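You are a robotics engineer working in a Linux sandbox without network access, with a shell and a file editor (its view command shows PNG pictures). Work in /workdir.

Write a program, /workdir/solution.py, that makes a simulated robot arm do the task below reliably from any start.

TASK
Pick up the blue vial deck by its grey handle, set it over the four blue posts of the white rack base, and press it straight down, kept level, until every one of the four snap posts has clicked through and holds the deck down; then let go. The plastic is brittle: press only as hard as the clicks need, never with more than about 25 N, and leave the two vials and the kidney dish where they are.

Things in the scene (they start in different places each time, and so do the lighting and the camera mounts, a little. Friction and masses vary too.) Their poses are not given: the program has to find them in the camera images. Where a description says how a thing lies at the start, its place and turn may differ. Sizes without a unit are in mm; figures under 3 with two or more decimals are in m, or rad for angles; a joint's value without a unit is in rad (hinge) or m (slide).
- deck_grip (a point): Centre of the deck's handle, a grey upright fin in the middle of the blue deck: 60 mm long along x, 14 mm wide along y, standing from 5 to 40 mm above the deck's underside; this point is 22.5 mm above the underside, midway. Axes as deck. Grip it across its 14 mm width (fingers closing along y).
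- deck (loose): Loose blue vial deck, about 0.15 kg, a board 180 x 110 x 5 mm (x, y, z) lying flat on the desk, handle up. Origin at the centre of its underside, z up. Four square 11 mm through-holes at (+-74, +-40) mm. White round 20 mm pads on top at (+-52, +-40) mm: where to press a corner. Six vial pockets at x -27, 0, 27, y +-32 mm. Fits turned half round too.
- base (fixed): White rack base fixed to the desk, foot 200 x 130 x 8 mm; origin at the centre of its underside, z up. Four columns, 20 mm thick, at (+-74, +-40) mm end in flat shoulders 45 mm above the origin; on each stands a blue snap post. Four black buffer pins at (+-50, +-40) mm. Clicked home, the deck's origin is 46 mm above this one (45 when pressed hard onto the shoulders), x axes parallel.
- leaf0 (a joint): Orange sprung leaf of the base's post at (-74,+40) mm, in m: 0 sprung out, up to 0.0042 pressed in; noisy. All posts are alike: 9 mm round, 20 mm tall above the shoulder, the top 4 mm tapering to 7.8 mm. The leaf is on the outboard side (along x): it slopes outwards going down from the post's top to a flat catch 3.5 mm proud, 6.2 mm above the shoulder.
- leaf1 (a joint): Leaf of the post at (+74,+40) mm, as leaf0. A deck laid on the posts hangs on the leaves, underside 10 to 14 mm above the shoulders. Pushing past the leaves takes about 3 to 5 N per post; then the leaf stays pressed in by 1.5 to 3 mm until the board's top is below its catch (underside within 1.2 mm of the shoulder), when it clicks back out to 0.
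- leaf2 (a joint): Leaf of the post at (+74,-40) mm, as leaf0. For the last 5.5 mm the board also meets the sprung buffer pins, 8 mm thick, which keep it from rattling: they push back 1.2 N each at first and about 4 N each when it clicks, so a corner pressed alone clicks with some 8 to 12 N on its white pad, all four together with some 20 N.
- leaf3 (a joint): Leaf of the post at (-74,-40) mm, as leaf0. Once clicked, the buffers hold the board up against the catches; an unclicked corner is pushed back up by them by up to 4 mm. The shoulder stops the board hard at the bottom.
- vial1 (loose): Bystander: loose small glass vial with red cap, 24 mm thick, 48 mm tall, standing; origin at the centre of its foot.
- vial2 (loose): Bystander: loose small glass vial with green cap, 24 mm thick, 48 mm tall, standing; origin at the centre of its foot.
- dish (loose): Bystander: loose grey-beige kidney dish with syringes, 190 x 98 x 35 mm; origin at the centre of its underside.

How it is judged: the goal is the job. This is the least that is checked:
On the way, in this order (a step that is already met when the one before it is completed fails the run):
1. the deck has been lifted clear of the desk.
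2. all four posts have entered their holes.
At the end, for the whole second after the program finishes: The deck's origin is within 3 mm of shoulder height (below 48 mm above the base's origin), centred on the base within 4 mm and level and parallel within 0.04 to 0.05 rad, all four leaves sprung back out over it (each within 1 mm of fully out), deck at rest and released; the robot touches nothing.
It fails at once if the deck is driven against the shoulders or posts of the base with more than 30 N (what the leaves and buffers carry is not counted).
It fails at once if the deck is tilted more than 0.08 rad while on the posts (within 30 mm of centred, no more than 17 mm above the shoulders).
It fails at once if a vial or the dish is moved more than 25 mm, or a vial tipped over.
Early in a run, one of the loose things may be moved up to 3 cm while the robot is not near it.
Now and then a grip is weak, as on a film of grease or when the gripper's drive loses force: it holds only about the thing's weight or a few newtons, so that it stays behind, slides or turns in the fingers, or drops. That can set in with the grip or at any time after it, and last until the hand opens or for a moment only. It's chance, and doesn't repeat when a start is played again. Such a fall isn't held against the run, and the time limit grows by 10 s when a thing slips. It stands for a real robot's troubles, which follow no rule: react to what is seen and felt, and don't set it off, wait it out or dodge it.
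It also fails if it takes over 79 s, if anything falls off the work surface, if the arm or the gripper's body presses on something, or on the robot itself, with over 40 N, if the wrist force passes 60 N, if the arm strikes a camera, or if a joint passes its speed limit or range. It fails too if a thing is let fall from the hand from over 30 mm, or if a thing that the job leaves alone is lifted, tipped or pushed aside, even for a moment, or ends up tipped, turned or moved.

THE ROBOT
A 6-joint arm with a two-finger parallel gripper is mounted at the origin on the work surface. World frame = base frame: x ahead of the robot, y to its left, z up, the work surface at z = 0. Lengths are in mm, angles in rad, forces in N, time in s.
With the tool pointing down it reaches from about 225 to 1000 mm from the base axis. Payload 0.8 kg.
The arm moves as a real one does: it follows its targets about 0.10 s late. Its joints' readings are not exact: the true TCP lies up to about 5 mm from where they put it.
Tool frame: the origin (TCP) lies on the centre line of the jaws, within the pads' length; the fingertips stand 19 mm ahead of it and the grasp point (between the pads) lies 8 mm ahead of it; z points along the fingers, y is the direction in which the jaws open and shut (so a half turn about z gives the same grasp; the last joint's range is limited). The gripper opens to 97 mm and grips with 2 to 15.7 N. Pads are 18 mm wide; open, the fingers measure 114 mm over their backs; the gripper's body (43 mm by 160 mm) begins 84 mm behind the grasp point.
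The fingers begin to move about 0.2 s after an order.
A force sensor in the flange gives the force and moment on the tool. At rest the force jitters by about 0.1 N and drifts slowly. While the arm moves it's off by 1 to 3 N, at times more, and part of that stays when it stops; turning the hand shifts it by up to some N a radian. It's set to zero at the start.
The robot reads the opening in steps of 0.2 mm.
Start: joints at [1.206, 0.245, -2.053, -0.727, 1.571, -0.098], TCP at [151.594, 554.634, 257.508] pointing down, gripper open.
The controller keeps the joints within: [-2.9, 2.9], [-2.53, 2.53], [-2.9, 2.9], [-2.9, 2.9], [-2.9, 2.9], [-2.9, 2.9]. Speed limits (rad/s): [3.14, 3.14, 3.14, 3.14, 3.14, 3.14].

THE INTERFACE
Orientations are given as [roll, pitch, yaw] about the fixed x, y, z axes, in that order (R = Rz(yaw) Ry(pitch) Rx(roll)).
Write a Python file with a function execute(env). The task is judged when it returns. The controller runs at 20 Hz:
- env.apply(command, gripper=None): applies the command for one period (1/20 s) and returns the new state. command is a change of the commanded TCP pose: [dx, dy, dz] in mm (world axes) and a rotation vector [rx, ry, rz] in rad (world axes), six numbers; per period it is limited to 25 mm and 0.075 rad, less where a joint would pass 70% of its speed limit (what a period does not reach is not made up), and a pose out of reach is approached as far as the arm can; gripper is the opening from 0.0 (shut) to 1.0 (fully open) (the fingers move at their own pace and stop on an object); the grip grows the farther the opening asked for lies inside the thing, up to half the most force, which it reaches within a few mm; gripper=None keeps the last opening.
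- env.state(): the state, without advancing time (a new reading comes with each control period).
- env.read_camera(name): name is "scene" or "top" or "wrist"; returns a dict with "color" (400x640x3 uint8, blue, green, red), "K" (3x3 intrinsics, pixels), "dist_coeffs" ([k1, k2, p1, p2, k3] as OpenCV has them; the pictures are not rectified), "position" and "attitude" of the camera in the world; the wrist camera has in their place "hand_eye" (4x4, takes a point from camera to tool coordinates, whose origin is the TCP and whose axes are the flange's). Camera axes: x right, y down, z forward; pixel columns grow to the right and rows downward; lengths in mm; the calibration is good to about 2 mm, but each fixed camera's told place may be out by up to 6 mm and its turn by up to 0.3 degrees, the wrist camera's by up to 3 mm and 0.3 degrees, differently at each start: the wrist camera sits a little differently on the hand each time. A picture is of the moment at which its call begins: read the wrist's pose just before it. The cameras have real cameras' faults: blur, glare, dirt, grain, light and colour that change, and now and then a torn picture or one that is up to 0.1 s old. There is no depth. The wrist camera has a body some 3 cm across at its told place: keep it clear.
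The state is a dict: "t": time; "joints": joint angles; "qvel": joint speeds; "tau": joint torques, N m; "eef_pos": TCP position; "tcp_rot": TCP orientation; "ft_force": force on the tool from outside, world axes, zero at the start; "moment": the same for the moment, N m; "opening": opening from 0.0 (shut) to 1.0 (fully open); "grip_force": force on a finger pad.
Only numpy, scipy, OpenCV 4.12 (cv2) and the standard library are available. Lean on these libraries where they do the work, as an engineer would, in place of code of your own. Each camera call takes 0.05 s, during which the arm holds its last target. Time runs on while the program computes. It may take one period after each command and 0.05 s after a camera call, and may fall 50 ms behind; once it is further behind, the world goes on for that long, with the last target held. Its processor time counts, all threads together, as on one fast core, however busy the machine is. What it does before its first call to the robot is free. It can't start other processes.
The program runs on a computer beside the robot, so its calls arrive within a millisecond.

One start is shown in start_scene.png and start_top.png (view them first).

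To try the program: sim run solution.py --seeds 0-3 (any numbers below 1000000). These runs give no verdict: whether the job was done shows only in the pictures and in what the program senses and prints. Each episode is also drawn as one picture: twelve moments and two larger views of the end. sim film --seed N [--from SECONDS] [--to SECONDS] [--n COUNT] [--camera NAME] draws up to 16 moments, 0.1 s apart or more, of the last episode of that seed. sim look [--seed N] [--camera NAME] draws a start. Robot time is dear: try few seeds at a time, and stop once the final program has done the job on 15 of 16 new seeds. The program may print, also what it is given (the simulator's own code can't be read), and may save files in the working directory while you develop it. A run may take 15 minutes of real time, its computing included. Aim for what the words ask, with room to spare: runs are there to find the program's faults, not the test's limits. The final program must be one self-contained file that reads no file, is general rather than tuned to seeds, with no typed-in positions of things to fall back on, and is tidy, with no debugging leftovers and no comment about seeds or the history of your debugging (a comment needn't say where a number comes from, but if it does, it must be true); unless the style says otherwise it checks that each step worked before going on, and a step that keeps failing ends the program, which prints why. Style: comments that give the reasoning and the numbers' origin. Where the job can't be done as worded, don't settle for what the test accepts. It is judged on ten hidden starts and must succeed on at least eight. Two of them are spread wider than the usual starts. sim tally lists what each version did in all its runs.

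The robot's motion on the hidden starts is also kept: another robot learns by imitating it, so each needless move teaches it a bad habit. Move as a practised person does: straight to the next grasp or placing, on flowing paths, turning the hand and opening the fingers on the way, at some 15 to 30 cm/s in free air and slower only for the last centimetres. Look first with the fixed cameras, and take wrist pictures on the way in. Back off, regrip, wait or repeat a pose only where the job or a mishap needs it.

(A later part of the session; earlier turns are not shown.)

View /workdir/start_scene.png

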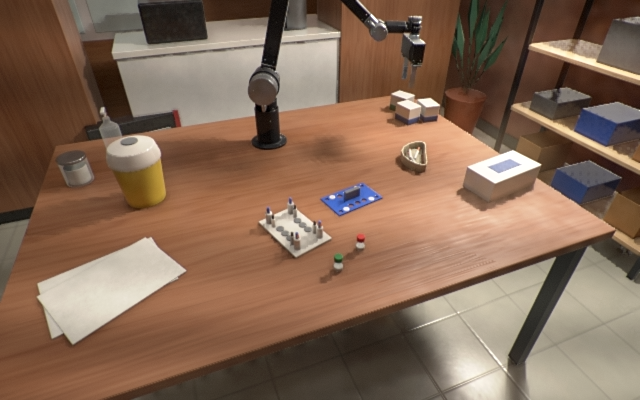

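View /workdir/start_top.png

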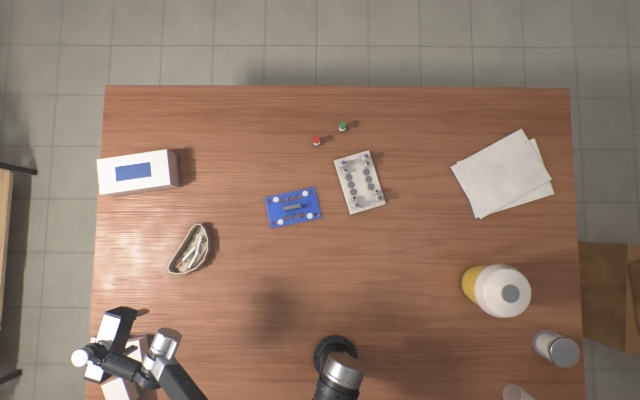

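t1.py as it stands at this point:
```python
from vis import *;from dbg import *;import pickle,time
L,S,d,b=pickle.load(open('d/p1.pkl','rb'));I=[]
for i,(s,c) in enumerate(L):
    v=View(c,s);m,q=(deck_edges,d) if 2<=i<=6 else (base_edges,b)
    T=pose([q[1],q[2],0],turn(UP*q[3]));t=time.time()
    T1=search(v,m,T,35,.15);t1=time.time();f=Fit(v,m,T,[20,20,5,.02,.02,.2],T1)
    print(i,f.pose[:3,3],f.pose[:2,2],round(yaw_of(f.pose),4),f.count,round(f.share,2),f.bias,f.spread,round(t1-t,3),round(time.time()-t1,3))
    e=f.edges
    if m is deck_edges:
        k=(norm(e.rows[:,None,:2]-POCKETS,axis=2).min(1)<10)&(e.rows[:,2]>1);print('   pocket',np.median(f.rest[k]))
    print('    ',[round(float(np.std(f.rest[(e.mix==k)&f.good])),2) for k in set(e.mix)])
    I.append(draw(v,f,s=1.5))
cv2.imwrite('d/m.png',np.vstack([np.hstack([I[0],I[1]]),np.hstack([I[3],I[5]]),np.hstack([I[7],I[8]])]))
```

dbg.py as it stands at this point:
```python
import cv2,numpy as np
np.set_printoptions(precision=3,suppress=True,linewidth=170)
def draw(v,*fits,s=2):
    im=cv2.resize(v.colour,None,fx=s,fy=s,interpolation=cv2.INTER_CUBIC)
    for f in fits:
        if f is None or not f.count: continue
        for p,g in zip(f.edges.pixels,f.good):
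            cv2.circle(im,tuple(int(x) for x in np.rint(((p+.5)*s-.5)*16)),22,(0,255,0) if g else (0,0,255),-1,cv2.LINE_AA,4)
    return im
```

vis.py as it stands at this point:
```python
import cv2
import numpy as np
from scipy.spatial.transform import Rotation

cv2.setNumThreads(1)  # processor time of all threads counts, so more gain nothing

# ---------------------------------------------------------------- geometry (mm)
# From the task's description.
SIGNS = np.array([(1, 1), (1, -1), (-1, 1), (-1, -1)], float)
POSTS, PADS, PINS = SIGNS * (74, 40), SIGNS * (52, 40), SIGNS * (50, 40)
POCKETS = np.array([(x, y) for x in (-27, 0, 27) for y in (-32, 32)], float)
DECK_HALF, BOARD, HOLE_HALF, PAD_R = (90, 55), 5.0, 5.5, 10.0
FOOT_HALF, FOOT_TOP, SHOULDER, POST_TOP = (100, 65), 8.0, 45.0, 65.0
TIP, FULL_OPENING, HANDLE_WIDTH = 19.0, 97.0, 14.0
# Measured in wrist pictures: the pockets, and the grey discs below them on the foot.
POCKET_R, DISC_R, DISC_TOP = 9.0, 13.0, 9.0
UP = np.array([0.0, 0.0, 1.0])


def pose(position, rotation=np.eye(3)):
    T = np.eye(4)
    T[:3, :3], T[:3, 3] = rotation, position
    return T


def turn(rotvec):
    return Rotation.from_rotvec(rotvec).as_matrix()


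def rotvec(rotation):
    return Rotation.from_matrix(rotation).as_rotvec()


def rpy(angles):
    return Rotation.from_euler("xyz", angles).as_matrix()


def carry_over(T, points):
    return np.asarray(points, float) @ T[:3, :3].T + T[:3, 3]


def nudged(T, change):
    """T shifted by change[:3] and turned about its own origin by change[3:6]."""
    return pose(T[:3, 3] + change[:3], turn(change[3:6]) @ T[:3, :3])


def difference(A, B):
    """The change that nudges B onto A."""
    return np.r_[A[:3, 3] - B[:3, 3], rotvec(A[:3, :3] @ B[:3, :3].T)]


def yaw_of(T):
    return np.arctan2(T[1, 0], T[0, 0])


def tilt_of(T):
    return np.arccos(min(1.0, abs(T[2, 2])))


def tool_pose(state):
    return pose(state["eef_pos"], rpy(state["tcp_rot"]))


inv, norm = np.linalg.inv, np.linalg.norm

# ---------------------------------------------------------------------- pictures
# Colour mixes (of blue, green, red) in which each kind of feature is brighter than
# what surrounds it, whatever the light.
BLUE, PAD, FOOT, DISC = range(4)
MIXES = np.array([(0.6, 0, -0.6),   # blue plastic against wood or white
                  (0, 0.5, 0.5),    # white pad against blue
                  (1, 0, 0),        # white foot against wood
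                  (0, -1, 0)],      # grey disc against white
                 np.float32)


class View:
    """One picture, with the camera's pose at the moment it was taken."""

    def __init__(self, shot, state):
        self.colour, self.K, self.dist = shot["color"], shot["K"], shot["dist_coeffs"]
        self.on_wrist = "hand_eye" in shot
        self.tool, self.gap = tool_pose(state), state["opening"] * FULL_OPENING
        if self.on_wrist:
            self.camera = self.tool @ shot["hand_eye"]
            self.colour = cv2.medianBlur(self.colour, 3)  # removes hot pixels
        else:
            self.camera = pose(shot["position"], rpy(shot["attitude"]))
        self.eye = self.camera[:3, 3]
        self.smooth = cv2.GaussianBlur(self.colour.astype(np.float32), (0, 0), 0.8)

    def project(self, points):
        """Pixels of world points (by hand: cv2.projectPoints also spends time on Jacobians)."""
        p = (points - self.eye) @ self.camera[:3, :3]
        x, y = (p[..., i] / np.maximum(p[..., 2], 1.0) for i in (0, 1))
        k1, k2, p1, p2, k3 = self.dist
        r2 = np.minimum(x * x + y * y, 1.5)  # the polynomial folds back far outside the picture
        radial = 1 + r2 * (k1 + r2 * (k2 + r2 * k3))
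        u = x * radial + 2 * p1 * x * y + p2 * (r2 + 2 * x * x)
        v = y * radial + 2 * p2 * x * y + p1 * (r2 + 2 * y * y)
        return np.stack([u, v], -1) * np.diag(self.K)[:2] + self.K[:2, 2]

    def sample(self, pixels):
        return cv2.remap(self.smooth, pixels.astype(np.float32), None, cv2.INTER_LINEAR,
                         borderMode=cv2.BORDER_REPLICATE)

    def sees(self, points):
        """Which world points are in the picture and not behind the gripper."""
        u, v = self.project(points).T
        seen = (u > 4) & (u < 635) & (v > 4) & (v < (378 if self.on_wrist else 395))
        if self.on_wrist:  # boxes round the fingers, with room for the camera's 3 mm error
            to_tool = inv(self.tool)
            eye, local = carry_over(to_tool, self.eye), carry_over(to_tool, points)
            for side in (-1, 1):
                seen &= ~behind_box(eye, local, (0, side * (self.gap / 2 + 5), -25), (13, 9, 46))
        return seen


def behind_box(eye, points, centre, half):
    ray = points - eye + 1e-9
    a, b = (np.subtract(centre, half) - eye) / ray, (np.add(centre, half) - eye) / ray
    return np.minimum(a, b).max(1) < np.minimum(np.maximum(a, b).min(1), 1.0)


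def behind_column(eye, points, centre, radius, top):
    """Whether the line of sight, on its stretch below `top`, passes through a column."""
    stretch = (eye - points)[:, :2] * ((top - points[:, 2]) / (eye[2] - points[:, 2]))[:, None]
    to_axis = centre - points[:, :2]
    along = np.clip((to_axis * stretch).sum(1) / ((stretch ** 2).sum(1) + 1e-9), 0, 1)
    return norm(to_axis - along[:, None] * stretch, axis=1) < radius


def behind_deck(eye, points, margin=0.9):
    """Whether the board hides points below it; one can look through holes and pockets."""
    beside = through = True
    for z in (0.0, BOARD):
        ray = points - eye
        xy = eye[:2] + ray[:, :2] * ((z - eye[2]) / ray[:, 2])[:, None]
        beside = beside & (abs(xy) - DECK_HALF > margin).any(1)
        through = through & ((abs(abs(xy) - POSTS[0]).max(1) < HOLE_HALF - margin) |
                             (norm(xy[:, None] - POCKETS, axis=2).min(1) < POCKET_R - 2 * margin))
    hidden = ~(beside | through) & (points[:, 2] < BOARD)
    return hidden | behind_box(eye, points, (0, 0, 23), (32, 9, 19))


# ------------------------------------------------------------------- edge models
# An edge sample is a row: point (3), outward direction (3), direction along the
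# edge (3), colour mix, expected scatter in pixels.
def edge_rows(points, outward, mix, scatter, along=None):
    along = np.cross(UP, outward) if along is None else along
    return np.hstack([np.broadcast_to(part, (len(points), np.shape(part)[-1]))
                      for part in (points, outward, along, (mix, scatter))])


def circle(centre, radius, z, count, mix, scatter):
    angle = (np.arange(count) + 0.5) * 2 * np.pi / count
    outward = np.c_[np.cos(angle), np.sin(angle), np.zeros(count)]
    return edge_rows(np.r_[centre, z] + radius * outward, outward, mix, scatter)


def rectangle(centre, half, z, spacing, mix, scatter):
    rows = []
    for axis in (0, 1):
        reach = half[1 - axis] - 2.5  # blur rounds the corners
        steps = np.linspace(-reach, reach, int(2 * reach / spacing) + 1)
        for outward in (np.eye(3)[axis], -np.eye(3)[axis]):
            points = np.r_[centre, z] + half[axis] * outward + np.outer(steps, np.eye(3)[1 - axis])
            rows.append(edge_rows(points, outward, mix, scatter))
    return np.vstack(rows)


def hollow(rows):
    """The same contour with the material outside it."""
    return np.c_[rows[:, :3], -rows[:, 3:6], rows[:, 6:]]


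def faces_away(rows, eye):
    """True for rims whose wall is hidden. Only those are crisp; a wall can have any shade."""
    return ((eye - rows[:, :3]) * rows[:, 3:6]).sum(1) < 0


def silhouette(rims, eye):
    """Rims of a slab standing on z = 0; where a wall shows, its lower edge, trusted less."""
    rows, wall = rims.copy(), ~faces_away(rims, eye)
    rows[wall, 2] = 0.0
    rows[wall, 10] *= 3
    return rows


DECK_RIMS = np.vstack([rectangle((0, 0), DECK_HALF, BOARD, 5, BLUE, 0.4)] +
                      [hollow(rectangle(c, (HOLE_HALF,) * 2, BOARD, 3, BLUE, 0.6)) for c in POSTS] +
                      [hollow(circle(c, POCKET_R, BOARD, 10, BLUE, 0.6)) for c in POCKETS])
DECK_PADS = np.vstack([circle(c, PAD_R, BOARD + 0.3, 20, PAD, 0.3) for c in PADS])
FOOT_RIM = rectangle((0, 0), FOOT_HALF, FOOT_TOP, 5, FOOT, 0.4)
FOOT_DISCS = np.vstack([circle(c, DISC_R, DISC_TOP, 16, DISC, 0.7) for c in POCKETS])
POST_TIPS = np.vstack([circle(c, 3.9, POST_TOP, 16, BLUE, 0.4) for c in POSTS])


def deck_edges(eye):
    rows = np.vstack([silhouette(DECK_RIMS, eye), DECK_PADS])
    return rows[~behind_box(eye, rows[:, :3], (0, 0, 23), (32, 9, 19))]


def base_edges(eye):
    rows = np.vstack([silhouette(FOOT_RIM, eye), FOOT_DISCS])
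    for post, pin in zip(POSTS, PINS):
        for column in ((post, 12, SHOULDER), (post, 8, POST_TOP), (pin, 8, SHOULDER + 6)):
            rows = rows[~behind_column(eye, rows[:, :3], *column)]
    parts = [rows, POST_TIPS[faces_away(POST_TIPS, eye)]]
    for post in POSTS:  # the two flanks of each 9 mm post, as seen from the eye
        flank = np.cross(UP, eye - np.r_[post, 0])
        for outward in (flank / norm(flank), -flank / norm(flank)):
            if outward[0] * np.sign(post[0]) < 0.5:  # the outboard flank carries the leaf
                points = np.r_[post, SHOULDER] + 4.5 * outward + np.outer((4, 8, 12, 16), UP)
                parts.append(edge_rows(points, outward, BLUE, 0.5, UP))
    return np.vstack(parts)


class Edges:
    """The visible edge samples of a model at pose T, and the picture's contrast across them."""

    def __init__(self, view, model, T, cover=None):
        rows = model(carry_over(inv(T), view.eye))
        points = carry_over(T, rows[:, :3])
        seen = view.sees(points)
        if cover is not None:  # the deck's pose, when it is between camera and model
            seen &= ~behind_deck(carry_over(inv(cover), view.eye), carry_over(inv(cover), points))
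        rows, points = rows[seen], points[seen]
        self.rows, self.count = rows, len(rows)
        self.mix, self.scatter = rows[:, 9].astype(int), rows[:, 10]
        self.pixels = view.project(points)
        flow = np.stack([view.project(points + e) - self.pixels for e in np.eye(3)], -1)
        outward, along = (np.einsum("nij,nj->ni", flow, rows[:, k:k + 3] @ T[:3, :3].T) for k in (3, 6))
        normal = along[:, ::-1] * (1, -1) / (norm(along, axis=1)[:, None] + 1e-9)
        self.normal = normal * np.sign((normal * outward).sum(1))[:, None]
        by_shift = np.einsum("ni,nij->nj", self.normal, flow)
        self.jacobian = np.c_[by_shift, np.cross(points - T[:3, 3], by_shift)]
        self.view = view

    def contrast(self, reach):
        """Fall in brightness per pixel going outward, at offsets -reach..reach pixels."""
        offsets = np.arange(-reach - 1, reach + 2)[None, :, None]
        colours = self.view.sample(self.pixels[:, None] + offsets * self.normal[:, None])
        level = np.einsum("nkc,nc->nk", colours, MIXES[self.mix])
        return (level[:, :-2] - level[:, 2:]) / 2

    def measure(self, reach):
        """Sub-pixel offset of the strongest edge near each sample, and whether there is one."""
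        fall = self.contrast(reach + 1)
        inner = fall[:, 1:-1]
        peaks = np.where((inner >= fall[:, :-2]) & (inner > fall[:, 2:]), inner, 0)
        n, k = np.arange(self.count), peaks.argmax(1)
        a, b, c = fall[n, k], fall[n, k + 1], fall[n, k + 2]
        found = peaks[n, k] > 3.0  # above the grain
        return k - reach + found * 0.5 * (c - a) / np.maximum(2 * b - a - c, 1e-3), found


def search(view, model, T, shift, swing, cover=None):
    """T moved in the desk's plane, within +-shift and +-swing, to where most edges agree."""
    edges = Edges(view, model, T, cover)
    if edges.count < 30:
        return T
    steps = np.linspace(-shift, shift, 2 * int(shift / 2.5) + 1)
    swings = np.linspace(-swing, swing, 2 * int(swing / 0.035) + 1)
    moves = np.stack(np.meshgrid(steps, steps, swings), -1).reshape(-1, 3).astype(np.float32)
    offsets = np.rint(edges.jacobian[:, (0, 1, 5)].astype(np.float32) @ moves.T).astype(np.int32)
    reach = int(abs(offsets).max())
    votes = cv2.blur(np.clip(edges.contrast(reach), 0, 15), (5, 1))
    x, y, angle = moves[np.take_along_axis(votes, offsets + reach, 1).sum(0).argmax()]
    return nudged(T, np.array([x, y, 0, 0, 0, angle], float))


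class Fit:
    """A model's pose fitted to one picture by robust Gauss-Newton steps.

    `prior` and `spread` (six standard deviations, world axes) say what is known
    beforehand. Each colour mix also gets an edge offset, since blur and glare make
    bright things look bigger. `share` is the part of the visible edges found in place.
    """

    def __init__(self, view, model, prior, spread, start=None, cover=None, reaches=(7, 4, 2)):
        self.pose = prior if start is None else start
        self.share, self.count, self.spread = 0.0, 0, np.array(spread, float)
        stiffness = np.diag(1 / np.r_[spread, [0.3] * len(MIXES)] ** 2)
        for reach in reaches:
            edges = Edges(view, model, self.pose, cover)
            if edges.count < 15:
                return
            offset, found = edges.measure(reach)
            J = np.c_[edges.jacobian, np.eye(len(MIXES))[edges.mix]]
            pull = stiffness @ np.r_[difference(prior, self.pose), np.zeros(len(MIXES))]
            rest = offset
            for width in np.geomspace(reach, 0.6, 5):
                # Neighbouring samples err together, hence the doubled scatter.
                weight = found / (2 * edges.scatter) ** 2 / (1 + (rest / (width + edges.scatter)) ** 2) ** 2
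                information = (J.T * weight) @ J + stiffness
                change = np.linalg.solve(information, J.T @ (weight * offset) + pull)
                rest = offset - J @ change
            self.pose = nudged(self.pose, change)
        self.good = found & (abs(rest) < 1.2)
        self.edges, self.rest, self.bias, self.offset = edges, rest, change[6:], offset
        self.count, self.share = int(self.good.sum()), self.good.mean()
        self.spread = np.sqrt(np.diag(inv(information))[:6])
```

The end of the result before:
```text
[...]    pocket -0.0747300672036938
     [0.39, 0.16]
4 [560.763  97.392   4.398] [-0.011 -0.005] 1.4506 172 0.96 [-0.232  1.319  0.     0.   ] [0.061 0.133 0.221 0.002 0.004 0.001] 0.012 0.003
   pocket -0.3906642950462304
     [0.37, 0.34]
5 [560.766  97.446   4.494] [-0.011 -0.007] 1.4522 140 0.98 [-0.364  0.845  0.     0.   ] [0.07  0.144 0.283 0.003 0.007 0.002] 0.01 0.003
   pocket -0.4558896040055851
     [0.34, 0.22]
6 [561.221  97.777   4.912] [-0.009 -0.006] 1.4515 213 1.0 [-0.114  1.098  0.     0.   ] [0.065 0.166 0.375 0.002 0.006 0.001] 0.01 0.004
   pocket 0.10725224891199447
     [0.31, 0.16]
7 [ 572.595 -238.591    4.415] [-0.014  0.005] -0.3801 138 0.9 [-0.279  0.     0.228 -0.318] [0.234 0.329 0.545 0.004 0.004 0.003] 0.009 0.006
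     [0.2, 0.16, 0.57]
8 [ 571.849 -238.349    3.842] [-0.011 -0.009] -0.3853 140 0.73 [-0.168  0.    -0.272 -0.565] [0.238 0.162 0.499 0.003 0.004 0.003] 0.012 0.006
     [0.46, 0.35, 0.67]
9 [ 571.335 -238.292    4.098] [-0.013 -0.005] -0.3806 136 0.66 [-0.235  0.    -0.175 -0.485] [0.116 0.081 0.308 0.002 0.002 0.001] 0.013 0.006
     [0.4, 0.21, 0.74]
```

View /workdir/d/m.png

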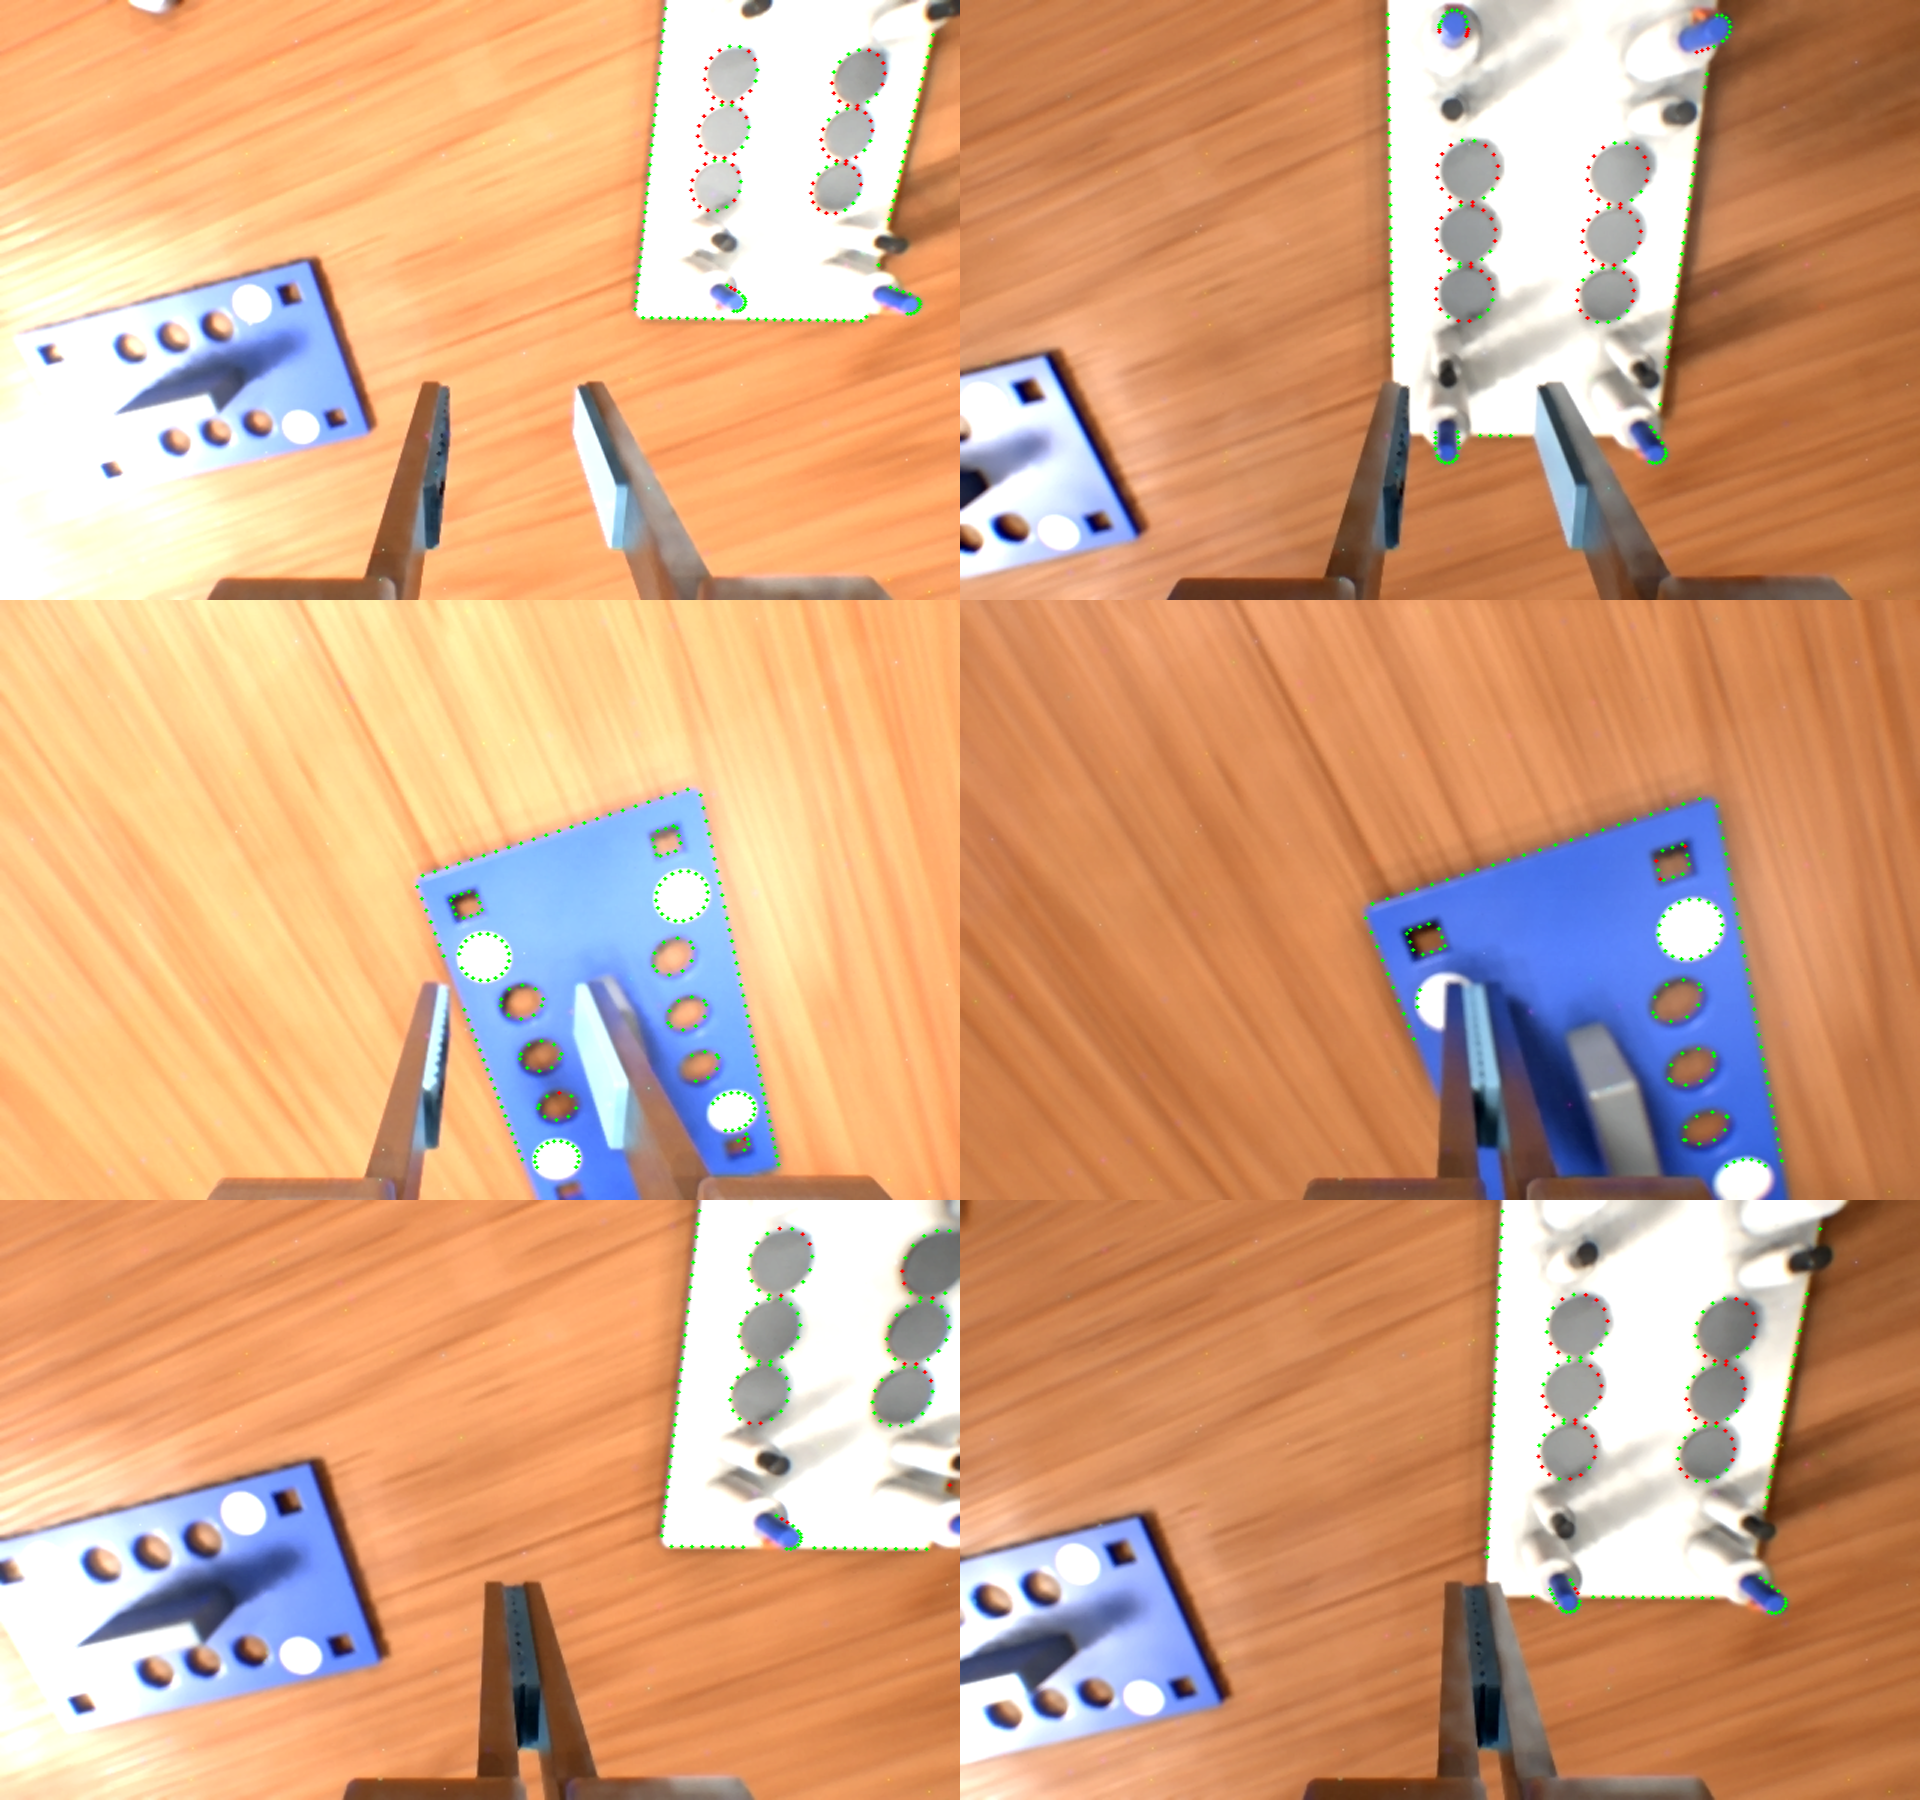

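```bash
cd /workdir; sed -i 's/= 9.0, 13.0, 9.0/= 9.0, 12.0, 9.0/; s/\[0.3\] \* len/[0.6] * len/' vis.py; python3 t1.py | grep -v '^ '; python3 -c "
import pickle;from dbg import *
L,S,d,b=pickle.load(open('d/p1.pkl','rb'))
o=S[-1][0][:3]-S[-1][1]['eef_pos']
for c,s in S[120:215]:print(round(s['t'],2),c[:3],s['eef_pos']+o-c[:3],s['ft_force'],round(s['opening']*97,1))
"; python3 -c "import matplotlib"
```

```text
0 [ 573.033 -237.293    4.726] [-0.007 -0.014] -0.3867 161 0.82 [-0.868  0.    -0.201 -0.298] [0.254 0.317 0.664 0.004 0.004 0.002] 0.028 0.006
1 [ 571.467 -238.252    4.475] [-0.015 -0.006] -0.3802 165 0.78 [-0.733  0.    -0.203 -0.237] [0.122 0.079 0.31  0.002 0.003 0.001] 0.017 0.006
2 [561.169  97.796   4.816] [-0.008 -0.004] 1.451 280 1.0 [-0.015  1.058  0.     0.   ] [0.058 0.171 0.389 0.003 0.004 0.001] 0.019 0.004
3 [560.901  97.662   5.101] [-0.007 -0.005] 1.4506 233 0.99 [0.171 1.842 0.    0.   ] [0.049 0.137 0.228 0.002 0.003 0.001] 0.014 0.004
4 [560.743  97.439   4.561] [-0.011 -0.005] 1.4507 174 0.97 [-0.335  1.512  0.     0.   ] [0.061 0.134 0.227 0.002 0.004 0.001] 0.013 0.004
5 [560.77   97.441   4.623] [-0.009 -0.007] 1.452 140 0.98 [-0.449  0.993  0.     0.   ] [0.072 0.15  0.288 0.003 0.007 0.002] 0.012 0.004
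6 [561.225  97.771   4.901] [-0.009 -0.006] 1.4516 212 1.0 [-0.122  1.158  0.     0.   ] [0.065 0.168 0.383 0.002 0.006 0.001] 0.011 0.004
7 [ 572.75  -238.531    4.681] [-0.015  0.006] -0.3786 133 0.86 [-0.592  0.     0.356  0.836] [0.229 0.384 0.609 0.005 0.005 0.003] 0.012 0.006
8 [ 572.074 -238.135    4.402] [-0.01  -0.009] -0.3841 153 0.8 [-0.467  0.    -0.496  0.059] [0.22  0.16  0.51  0.003 0.004 0.003] 0.013 0.007
9 [ 571.439 -238.292    4.346] [-0.013 -0.006] -0.3807 160 0.78 [-0.465  0.    -0.271 -0.137] [0.114 0.082 0.342 0.002 0.002 0.001] 0.014 0.006
6.34 [560. 116. 150.] [ 0.202 -0.657 -0.823] [ 1.812 -0.366 -0.38 ] 38.8
6.39 [560. 116. 150.] [ 0.226 -0.485 -0.502] [ 1.928 -0.714 -0.243] 38.8
6.44 [560. 116. 150.] [ 0.228 -0.326 -0.281] [ 1.593 -0.34  -0.396] 38.8
6.49 [560. 116. 150.] [ 0.217 -0.177 -0.129] [ 1.578 -0.424 -0.357] 38.8
6.59 [560.    116.    149.823] [0.191 0.059 0.22 ] [ 1.567 -0.345 -0.329] 38.8
6.64 [560.    116.    148.716] [0.166 0.143 1.326] [ 1.662 -0.546 -0.038] 38.8
6.69 [560.    116.    146.098] [0.153 0.206 3.947] [ 1.668 -0.254 -0.098] 38.8
6.74 [560.    116.    141.719] [0.698 0.348 8.721] [ 0.787 -0.548  0.094] 38.8
6.79 [560.  116.  135.6] [ 2.407  0.731 14.691] [ 0.932 -0.752  0.496] 38.8
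6.84 [560.    116.    127.983] [ 4.18   1.092 19.409] [ 1.746 -0.695  0.982] 38.8
6.89 [560.    116.    119.278] [ 5.505  1.344 22.424] [ 1.783 -0.773  2.559] 38.8
6.94 [560. 116. 110.] [ 5.813  1.397 23.784] [ 1.518 -0.314  1.173] 38.8
6.99 [560.    116.    100.722] [ 5.71   1.377 23.936] [ 2.119 -0.686  0.661] 38.8
7.04 [560.    116.     92.017] [ 5.514  1.338 23.026] [ 1.443 -0.892  1.201] 38.8
7.09 [560.  116.   84.4] [ 5.3    1.293 21.106] [0.797 0.364 0.854] 38.8
7.14 [560.    116.     78.281] [ 5.081  1.255 18.325] [1.266 0.316 1.395] 38.8
7.19 [560.    116.     73.902] [ 4.849  1.215 14.938] [1.615 0.226 0.488] 38.8
7.24 [560.    116.     71.284] [ 4.629  1.171 11.322] [ 2.321  0.132 -1.331] 38.8
7.29 [560.    116.     70.177] [4.135 1.086 7.697] [ 0.919 -0.803 -0.744] 38.8
7.34 [560. 116.  70.] [3.335 0.935 4.625] [ 2.305 -0.909 -0.219] 38.8
7.39 [560. 116.  70.] [2.606 0.807 2.872] [ 1.588 -0.173  0.58 ] 38.8
7.44 [560. 116.  70.] [2.15  0.729 2.242] [ 1.622 -0.378 -0.428] 38.8
7.49 [560. 116.  70.] [1.879 0.681 2.099] [ 1.994 -0.41   0.145] 38.8
7.54 [560. 116.  70.] [1.64  0.64  1.993] [2.343 0.24  0.023] 38.8
7.59 [560. 116.  70.] [1.407 0.593 1.883] [ 2.206 -0.16  -0.175] 38.8
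7.64 [560. 116.  70.] [1.206 0.55  1.788] [ 2.304 -0.038 -0.145] 38.8
7.69 [560. 116.  70.] [1.027 0.529 1.613] [2.378 0.234 0.082] 38.8
7.74 [560. 116.  70.] [0.802 0.482 1.209] [ 2.029  0.243 -0.164] 38.8
7.84 [560.    116.     69.913] [0.428 0.415 0.648] [ 2.259 -0.098  0.134] 38.8
7.89 [560.    116.     69.374] [0.317 0.397 0.973] [ 2.369 -0.045  0.224] 38.8
7.94 [560.    116.     68.098] [0.367 0.407 2.015] [ 1.99  -0.024  0.269] 38.8
7.99 [560.    116.     65.963] [0.453 0.422 3.5  ] [ 1.383 -0.738  0.239] 38.8
8.04 [560.   116.    62.98] [0.543 0.44  5.135] [1.849 0.172 0.242] 38.8
8.09 [560.    116.     59.267] [0.593 0.45  6.621] [1.578 0.332 0.862] 38.8
8.14 [560.    116.     55.023] [0.567 0.444 7.715] [ 0.91  -0.511  0.602] 38.8
8.19 [560.  116.   50.5] [0.471 0.426 8.295] [1.531 0.163 0.689] 38.8
8.24 [560.    116.     45.977] [0.325 0.397 8.319] [ 1.547 -0.436  0.681] 38.8
8.29 [560.    116.     41.733] [0.147 0.367 7.804] [ 2.205 -0.528 -0.019] 38.8
8.34 [560.   116.    38.02] [-0.031  0.334  6.817] [ 1.195 -1.037  1.198] 38.8
8.39 [560.    116.     35.037] [-0.202  0.298  5.462] [ 1.294 -0.468  0.628] 38.8
8.44 [560.    116.     32.902] [-0.408  0.258  3.851] [ 0.99  -0.694 -0.049] 38.8
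8.49 [560.    116.     31.626] [-0.581  0.235  2.2  ] [ 1.697 -0.183  0.197] 38.8
8.54 [560.    116.     31.087] [-0.689  0.211  0.745] [ 1.764  0.035 -0.284] 38.8
8.59 [560. 116.  31.] [-0.706  0.214 -0.234] [ 1.509 -0.329 -0.511] 38.8
8.64 [560. 116.  31.] [-0.63   0.224 -0.535] [ 1.269 -0.753 -0.195] 38.8
8.69 [560. 116.  31.] [-0.497  0.25  -0.444] [ 1.391 -0.423  0.083] 38.8
8.74 [560. 116.  31.] [-0.474  0.25  -0.423] [ 1.381 -0.573  0.09 ] 38.8
8.79 [560. 116.  31.] [-0.467  0.253 -0.421] [ 1.585 -0.452 -0.033] 38.8
8.84 [560. 116.  31.] [-0.469  0.256 -0.421] [ 1.552 -0.465  0.094] 38.8
8.89 [560. 116.  31.] [-0.47   0.253 -0.42 ] [ 1.404 -0.414  0.126] 38.8
8.94 [560. 116.  31.] [-0.473  0.25  -0.423] [ 1.703 -0.507 -0.057] 38.8
8.99 [560. 116.  31.] [-0.466  0.255 -0.418] [ 1.463 -0.378  0.105] 38.8
9.09 [560. 116.  31.] [-0.467  0.256 -0.419] [ 1.307 -0.323  0.101] 38.8
9.14 [560. 116.  31.] [-0.468  0.26  -0.417] [ 1.445 -0.235  0.16 ] 38.8
9.19 [560. 116.  31.] [-0.468  0.256 -0.418] [ 1.312 -0.621  0.098] 38.8
9.24 [560. 116.  31.] [-0.464  0.253 -0.417] [ 1.356 -0.476 -0.005] 38.8
9.29 [560. 116.  31.] [-0.471  0.253 -0.424] [ 1.647 -0.505 -0.159] 35.5
9.34 [560. 116.  31.] [-0.472  0.254 -0.422] [ 1.559 -0.418 -0.064] 29.5
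9.39 [560. 116.  31.] [-0.468  0.254 -0.417] [ 1.302 -0.271  0.029] 22.6
9.44 [560. 116.  31.] [-0.463  0.257 -0.412] [ 1.324 -0.45   0.328] 15.3
9.49 [560. 116.  31.] [-0.468  0.255 -0.419] [ 1.406 -0.575 -0.095] 8.1
9.54 [560. 116.  31.] [-0.47   0.248 -0.421] [ 1.472 -0.446 -0.08 ] 2.9
9.59 [560. 116.  31.] [-0.47   0.253 -0.422] [ 1.481 -0.487 -0.006] 1.0
9.64 [560. 116.  31.] [-0.465  0.253 -0.415] [ 1.675 -0.654  0.007] 0.6
9.69 [560. 116.  31.] [-0.467  0.254 -0.42 ] [ 1.578 -0.298  0.03 ] 0.6
9.74 [560. 116.  31.] [-0.47   0.253 -0.422] [ 1.012 -0.484  0.084] 0.6
9.79 [560. 116.  31.] [-0.464  0.256 -0.417] [ 1.341 -0.418 -0.022] 0.6
9.84 [560. 116.  31.] [-0.463  0.252 -0.416] [ 1.481 -0.772  0.181] 0.6
9.89 [560. 116.  31.] [-0.47   0.255 -0.417] [ 1.27  -0.786  0.037] 0.6
9.94 [560. 116.  31.] [-0.47   0.252 -0.421] [ 1.58  -0.523 -0.021] 0.6
9.99 [560. 116.  31.] [-0.472  0.257 -0.419] [ 1.436 -0.553  0.148] 0.6
10.04 [560. 116.  31.] [-0.469  0.251 -0.422] [ 1.257 -0.628  0.233] 0.6
10.14 [560.    116.     31.186] [-0.468  0.255 -0.6  ] [ 1.24  -0.517  0.176] 0.6
10.19 [560.    116.     32.348] [-0.474  0.255 -1.767] [ 1.7   -0.405  0.262] 0.6
10.24 [560.    116.     35.097] [-0.473  0.255 -4.5  ] [ 1.397 -0.476  0.065] 0.6
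10.29 [560.    116.     39.695] [-0.708  0.207 -8.389] [ 1.577 -0.817 -0.422] 0.6
10.34 [560.    116.     46.121] [ -1.045   0.147 -12.336] [ 1.175 -0.778 -1.441] 0.6
10.39 [560.    116.     54.117] [ -1.023   0.142 -15.433] [ 1.575  0.245 -1.894] 0.6
10.44 [560.    116.     63.258] [ -0.844   0.182 -17.533] [ 1.029  1.199 -0.694] 0.6
10.49 [560. 116.  73.] [ -0.789   0.194 -18.836] [ 1.997 -1.39  -0.725] 0.6
10.54 [560.    116.     82.742] [ -1.045   0.148 -19.344] [ 3.023 -0.938  0.229] 0.6
10.59 [560.    116.     91.883] [ -1.611   0.051 -18.94 ] [ 1.694 -0.191  0.154] 0.6
10.64 [560.    116.     99.879] [ -1.832   0.013 -17.322] [ 2.331 -2.566 -0.285] 0.6
10.69 [560.    116.    106.305] [ -1.624   0.052 -14.535] [ 2.811 -0.663  1.185] 0.6
10.74 [560.    116.    110.903] [ -1.304   0.109 -11.022] [ 2.184 -1.125  0.427] 0.6
10.79 [560.    116.    113.652] [-1.038  0.158 -7.269] [ 0.076 -1.813  0.522] 0.6
10.84 [560.    116.    114.814] [-0.812  0.195 -3.82 ] [ 1.386 -0.686 -0.351] 0.6
10.89 [560. 116. 115.] [-0.577  0.241 -1.272] [ 1.93  -0.668  0.267] 0.6
10.94 [560. 116. 115.] [-0.443  0.264 -0.187] [ 1.712 -0.492 -0.688] 0.6
10.99 [560. 116. 115.] [-0.503  0.248 -0.182] [ 1.626 -0.086 -1.233] 0.6
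11.04 [560. 116. 115.] [-0.553  0.233 -0.23 ] [ 1.626 -0.292 -0.975] 0.6
11.09 [560. 116. 115.] [-0.491  0.251 -0.2  ] [ 1.647 -0.281 -0.953] 0.6
11.14 [560. 116. 115.] [-0.386  0.267 -0.144] [ 1.066 -0.568 -0.76 ] 0.6
11.19 [560. 116. 115.] [-0.26   0.291 -0.071] [ 1.259 -0.246 -1.037] 0.6
11.24 [560. 116. 115.] [-0.156  0.31  -0.008] [ 1.419 -0.375 -1.279] 0.6
Traceback (most recent call last):
  File "<string>", line 1, in <module>
    import matplotlib
ModuleNotFoundError: No module named 'matplotlib'
```

```bash
cd /workdir; cat > coarse.py <<'E'


# ------------------------------------------------- first search, with fixed cameras
CELL = 5.0  # mm per cell of the plan view; the top camera has some 3.5 mm per pixel
PLAN = np.stack(np.meshgrid(np.arange(50, 1000, CELL), np.arange(-650, 650, CELL), [BOARD],
                            indexing="ij"), -1)[:, :, 0]  # the desk within the arm's reach


def template(model, yaw):
    """How the deck (in blueness) or the base (in whiteness) looks in the plan view."""
    steps = (np.arange(147) - 73) * CELL / 3
    X, Y = np.meshgrid(steps, steps, indexing="ij")
    xy = np.stack([X, Y], -1) @ turn(yaw * UP)[:2, :2]
    if model is deck_edges:
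        image = (abs(xy) < DECK_HALF).all(2) - 0.7 * (abs(xy) < (30, 7)).all(2)
        spots = ((PADS, PAD_R, 0.3), (POCKETS, POCKET_R, 0.0))
    else:
        image = (abs(xy) < FOOT_HALF).all(2) * 1.0
        spots = ((POCKETS, DISC_R, 0.2), (PINS, 8, 0.5), (POSTS, 10, 0.7))
    for centres, radius, shade in spots:
        for centre in centres:
            image[norm(xy - centre, axis=2) < radius] = shade
    return cv2.resize(image.astype(np.float32), (49, 49), interpolation=cv2.INTER_AREA)


TEMPLATES = {model: [(yaw, template(model, yaw)) for yaw in np.radians(np.arange(-90, 90, 7.5))]
             for model in (deck_edges, base_edges)}


def locate(view, model):
    """Best place for the model on the desk: (correlation, pose)."""
    plan = view.sample(view.project(PLAN)) @ MIXES[BLUE if model is deck_edges else FOOT]
    best = (-1.0, None)
    for yaw, image in TEMPLATES[model]:
        _, score, _, (j, i) = cv2.minMaxLoc(cv2.matchTemplate(plan, image, cv2.TM_CCOEFF_NORMED))
        if score > best[0]:
            best = score, pose(PLAN[i + 24, j + 24] * (1, 1, 0), turn(yaw * UP))
    return best[0], Fit(view, model, best[1], (5, 5, 0.1, 1e-4, 1e-4, 0.07), reaches=(3, 2)).pose
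E
cat > ctl0.py <<'E'

PERIOD=.05
def limited(v,m): return v*min(1,m/(norm(v)+1e-9))
class Arm:
    def __init__(s,env):
        s.env=env;s.state=env.state();s.target=tool_pose(s.state);s.v=np.zeros(6);s.owed=0
    @property
    def tool(s): return tool_pose(s.state)
    def push(s,d,g=None):
        d=np.r_[limited(d[:3],24),limited(d[3:],.07)];s.target=nudged(s.target,d);s.state=s.env.apply(d,g)
    def steer(s,aim,speed=280,g=None,look=False):
        dt=PERIOD*(1+.5*look+s.owed);s.owed=.5*look
        e=difference(aim,s.target);d,a=norm(e[:3]),norm(e[3:])
        T=max(d/speed,a/.9,np.sqrt(d/900),np.sqrt(a/4),.15)
        dv=e/T-s.v;s.v=s.v+np.r_[limited(dv[:3],700*dt),limited(dv[3:],3*dt)]
        s.push(s.v*dt,g)
        if look:return s.look()
    def look(s,n='wrist'):
        st=s.env.state();return View(s.env.read_camera(n),st)
FLIP=np.diag([1.,-1,-1,1]);HALF=np.diag([-1.,-1,1,1])
def execute(env):
    A=Arm(env);v=A.look('top');sd,deck=locate(v,deck_edges);sb,base=locate(v,base_edges);print(sd,sb,deck[:3,3],base[:3,3])
    if np.cos(yaw_of(deck)-.5)<0:deck=deck@HALF
    up=lambda T,h:nudged(T,np.r_[0,0,h,0,0,0.])
    for i in range(200):
        G=deck@pose([0,0,24])@FLIP;e=difference(G,A.target);miss=norm(e[:2])+40*abs(e[5])
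        h=3 if miss<7 else min(120,45+miss)
        v=A.steer(up(G,h),280 if miss>7 else 100,.37,i%4==0 and miss<200)
        if v:
            f=Fit(v,deck_edges,deck,[20,20,8,.01,.01,.2],search(v,deck_edges,deck,30,.1))
            if f.share>.6:deck=f.pose
        if h==3 and abs(e[2])<5:break
    f0=A.state['ft_force'][2]
    for i in range(40):
        A.steer(up(G,-8),12)
        if A.state['ft_force'][2]-f0>2.5:break
    A.v[:]=0;A.push(np.r_[0,0,A.tool[2,3]-A.target[2,3]+.3,0,0,0],0)
    for i in range(10):A.push(np.zeros(6))
    v=A.look();f=Fit(v,deck_edges,deck,[5,5,3,.01,.01,.1]);held=inv(v.tool)@f.pose;z0=A.tool[2,3]
    base=pose([*base[:2,3],deck[2,3]],deck[:3,:3]@turn(UP*(yaw_of(base)-yaw_of(deck))))
    S=A.target;n=0
    for i in range(200):
        G=base@pose([0,0,71])@inv(held);e=difference(G,A.target);miss=norm(e[:2])+80*abs(e[5])
        aim=up(S,120) if A.target[2,3]-z0<50 else up(G,min(45,.5*miss))
        v=A.steer(aim,250,None,i%3==0)
        if v:
            f=Fit(v,deck_edges,v.tool@held,[2,2,2,.01,.01,.01])
            if f.share>.6:held=inv(v.tool)@f.pose
            if miss<180:
                g=Fit(v,base_edges,base,[8,8,2,.002,.002,.03],search(v,base_edges,base,20,.07,f.pose) if miss>50 else None,f.pose)
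                if g.share>.6 and miss>30:base=g.pose
        n+=miss<1
        if n>12:break
    f0=A.state['ft_force'].copy()
    for i in range(120):
        F=A.state['ft_force']-f0
        A.push(np.r_[0,0,-np.clip((21-F[2])*.04,-.3,.5),0,0,0])
        if i%5==0:A.look()
        if F[2]>8 and (inv(base)@A.tool@held)[2,3]>62:break
    for i in range(10):A.push(np.r_[0,0,.3,0,0,0],.37)
    S=A.target
    for i in range(30):A.steer(up(S,80),150,None,i%3==0)
E
cat > rec.py <<'E'

_execute=execute
def execute(env):
    import pickle,time,traceback
    class R:
        S=[];P=[]
        def state(s): return env.state()
        def apply(s,c,gripper=None):
            st=env.apply(c,gripper);s.S.append((np.array(c),gripper,st));return st
        def read_camera(s,n):
            st=env.state();c=env.read_camera(n);s.P.append((n,st,c));return c
    r=R()
    np.set_printoptions(precision=3,suppress=True,linewidth=170)
    try:_execute(r)
    finally:
        fn=f'/workdir/d/r_{int(abs(r.P[0][2]["position"][0])*1000)%100000}.pkl';pickle.dump((r.S,r.P),open(fn,'wb'));print(fn)
E
cat vis.py coarse.py ctl0.py rec.py > probe2.py; sim run probe2.py --seeds 0-1
```

```text
seed 0: ran (13.45 s)
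  peaks (forces smoothed over 0.04 s; joint_speed as a share of its limit): {'wrist_N': 13.53, 'joint_speed': 0.25}
  printed:
    0.8942801356315613 0.9413629770278931 [559.711 118.346  -0.   ] [ 573.96  -235.483    0.001]
    /workdir/d/r_33916.pkl
seed 1: ran (14.4 s)
  peaks (forces smoothed over 0.04 s; joint_speed as a share of its limit): {'wrist_N': 12.8, 'joint_speed': 0.23}
  printed:
    0.9395943284034729 0.9269223809242249 [ 549.166 -226.969   -0.002] [591.407 204.472   0.   ]
    /workdir/d/r_15521.pkl
seed 0 drawn, picture: /workdir/pics/film_5_0.png
seed 1 drawn, picture: /workdir/pics/film_5_1.png
2 run
```

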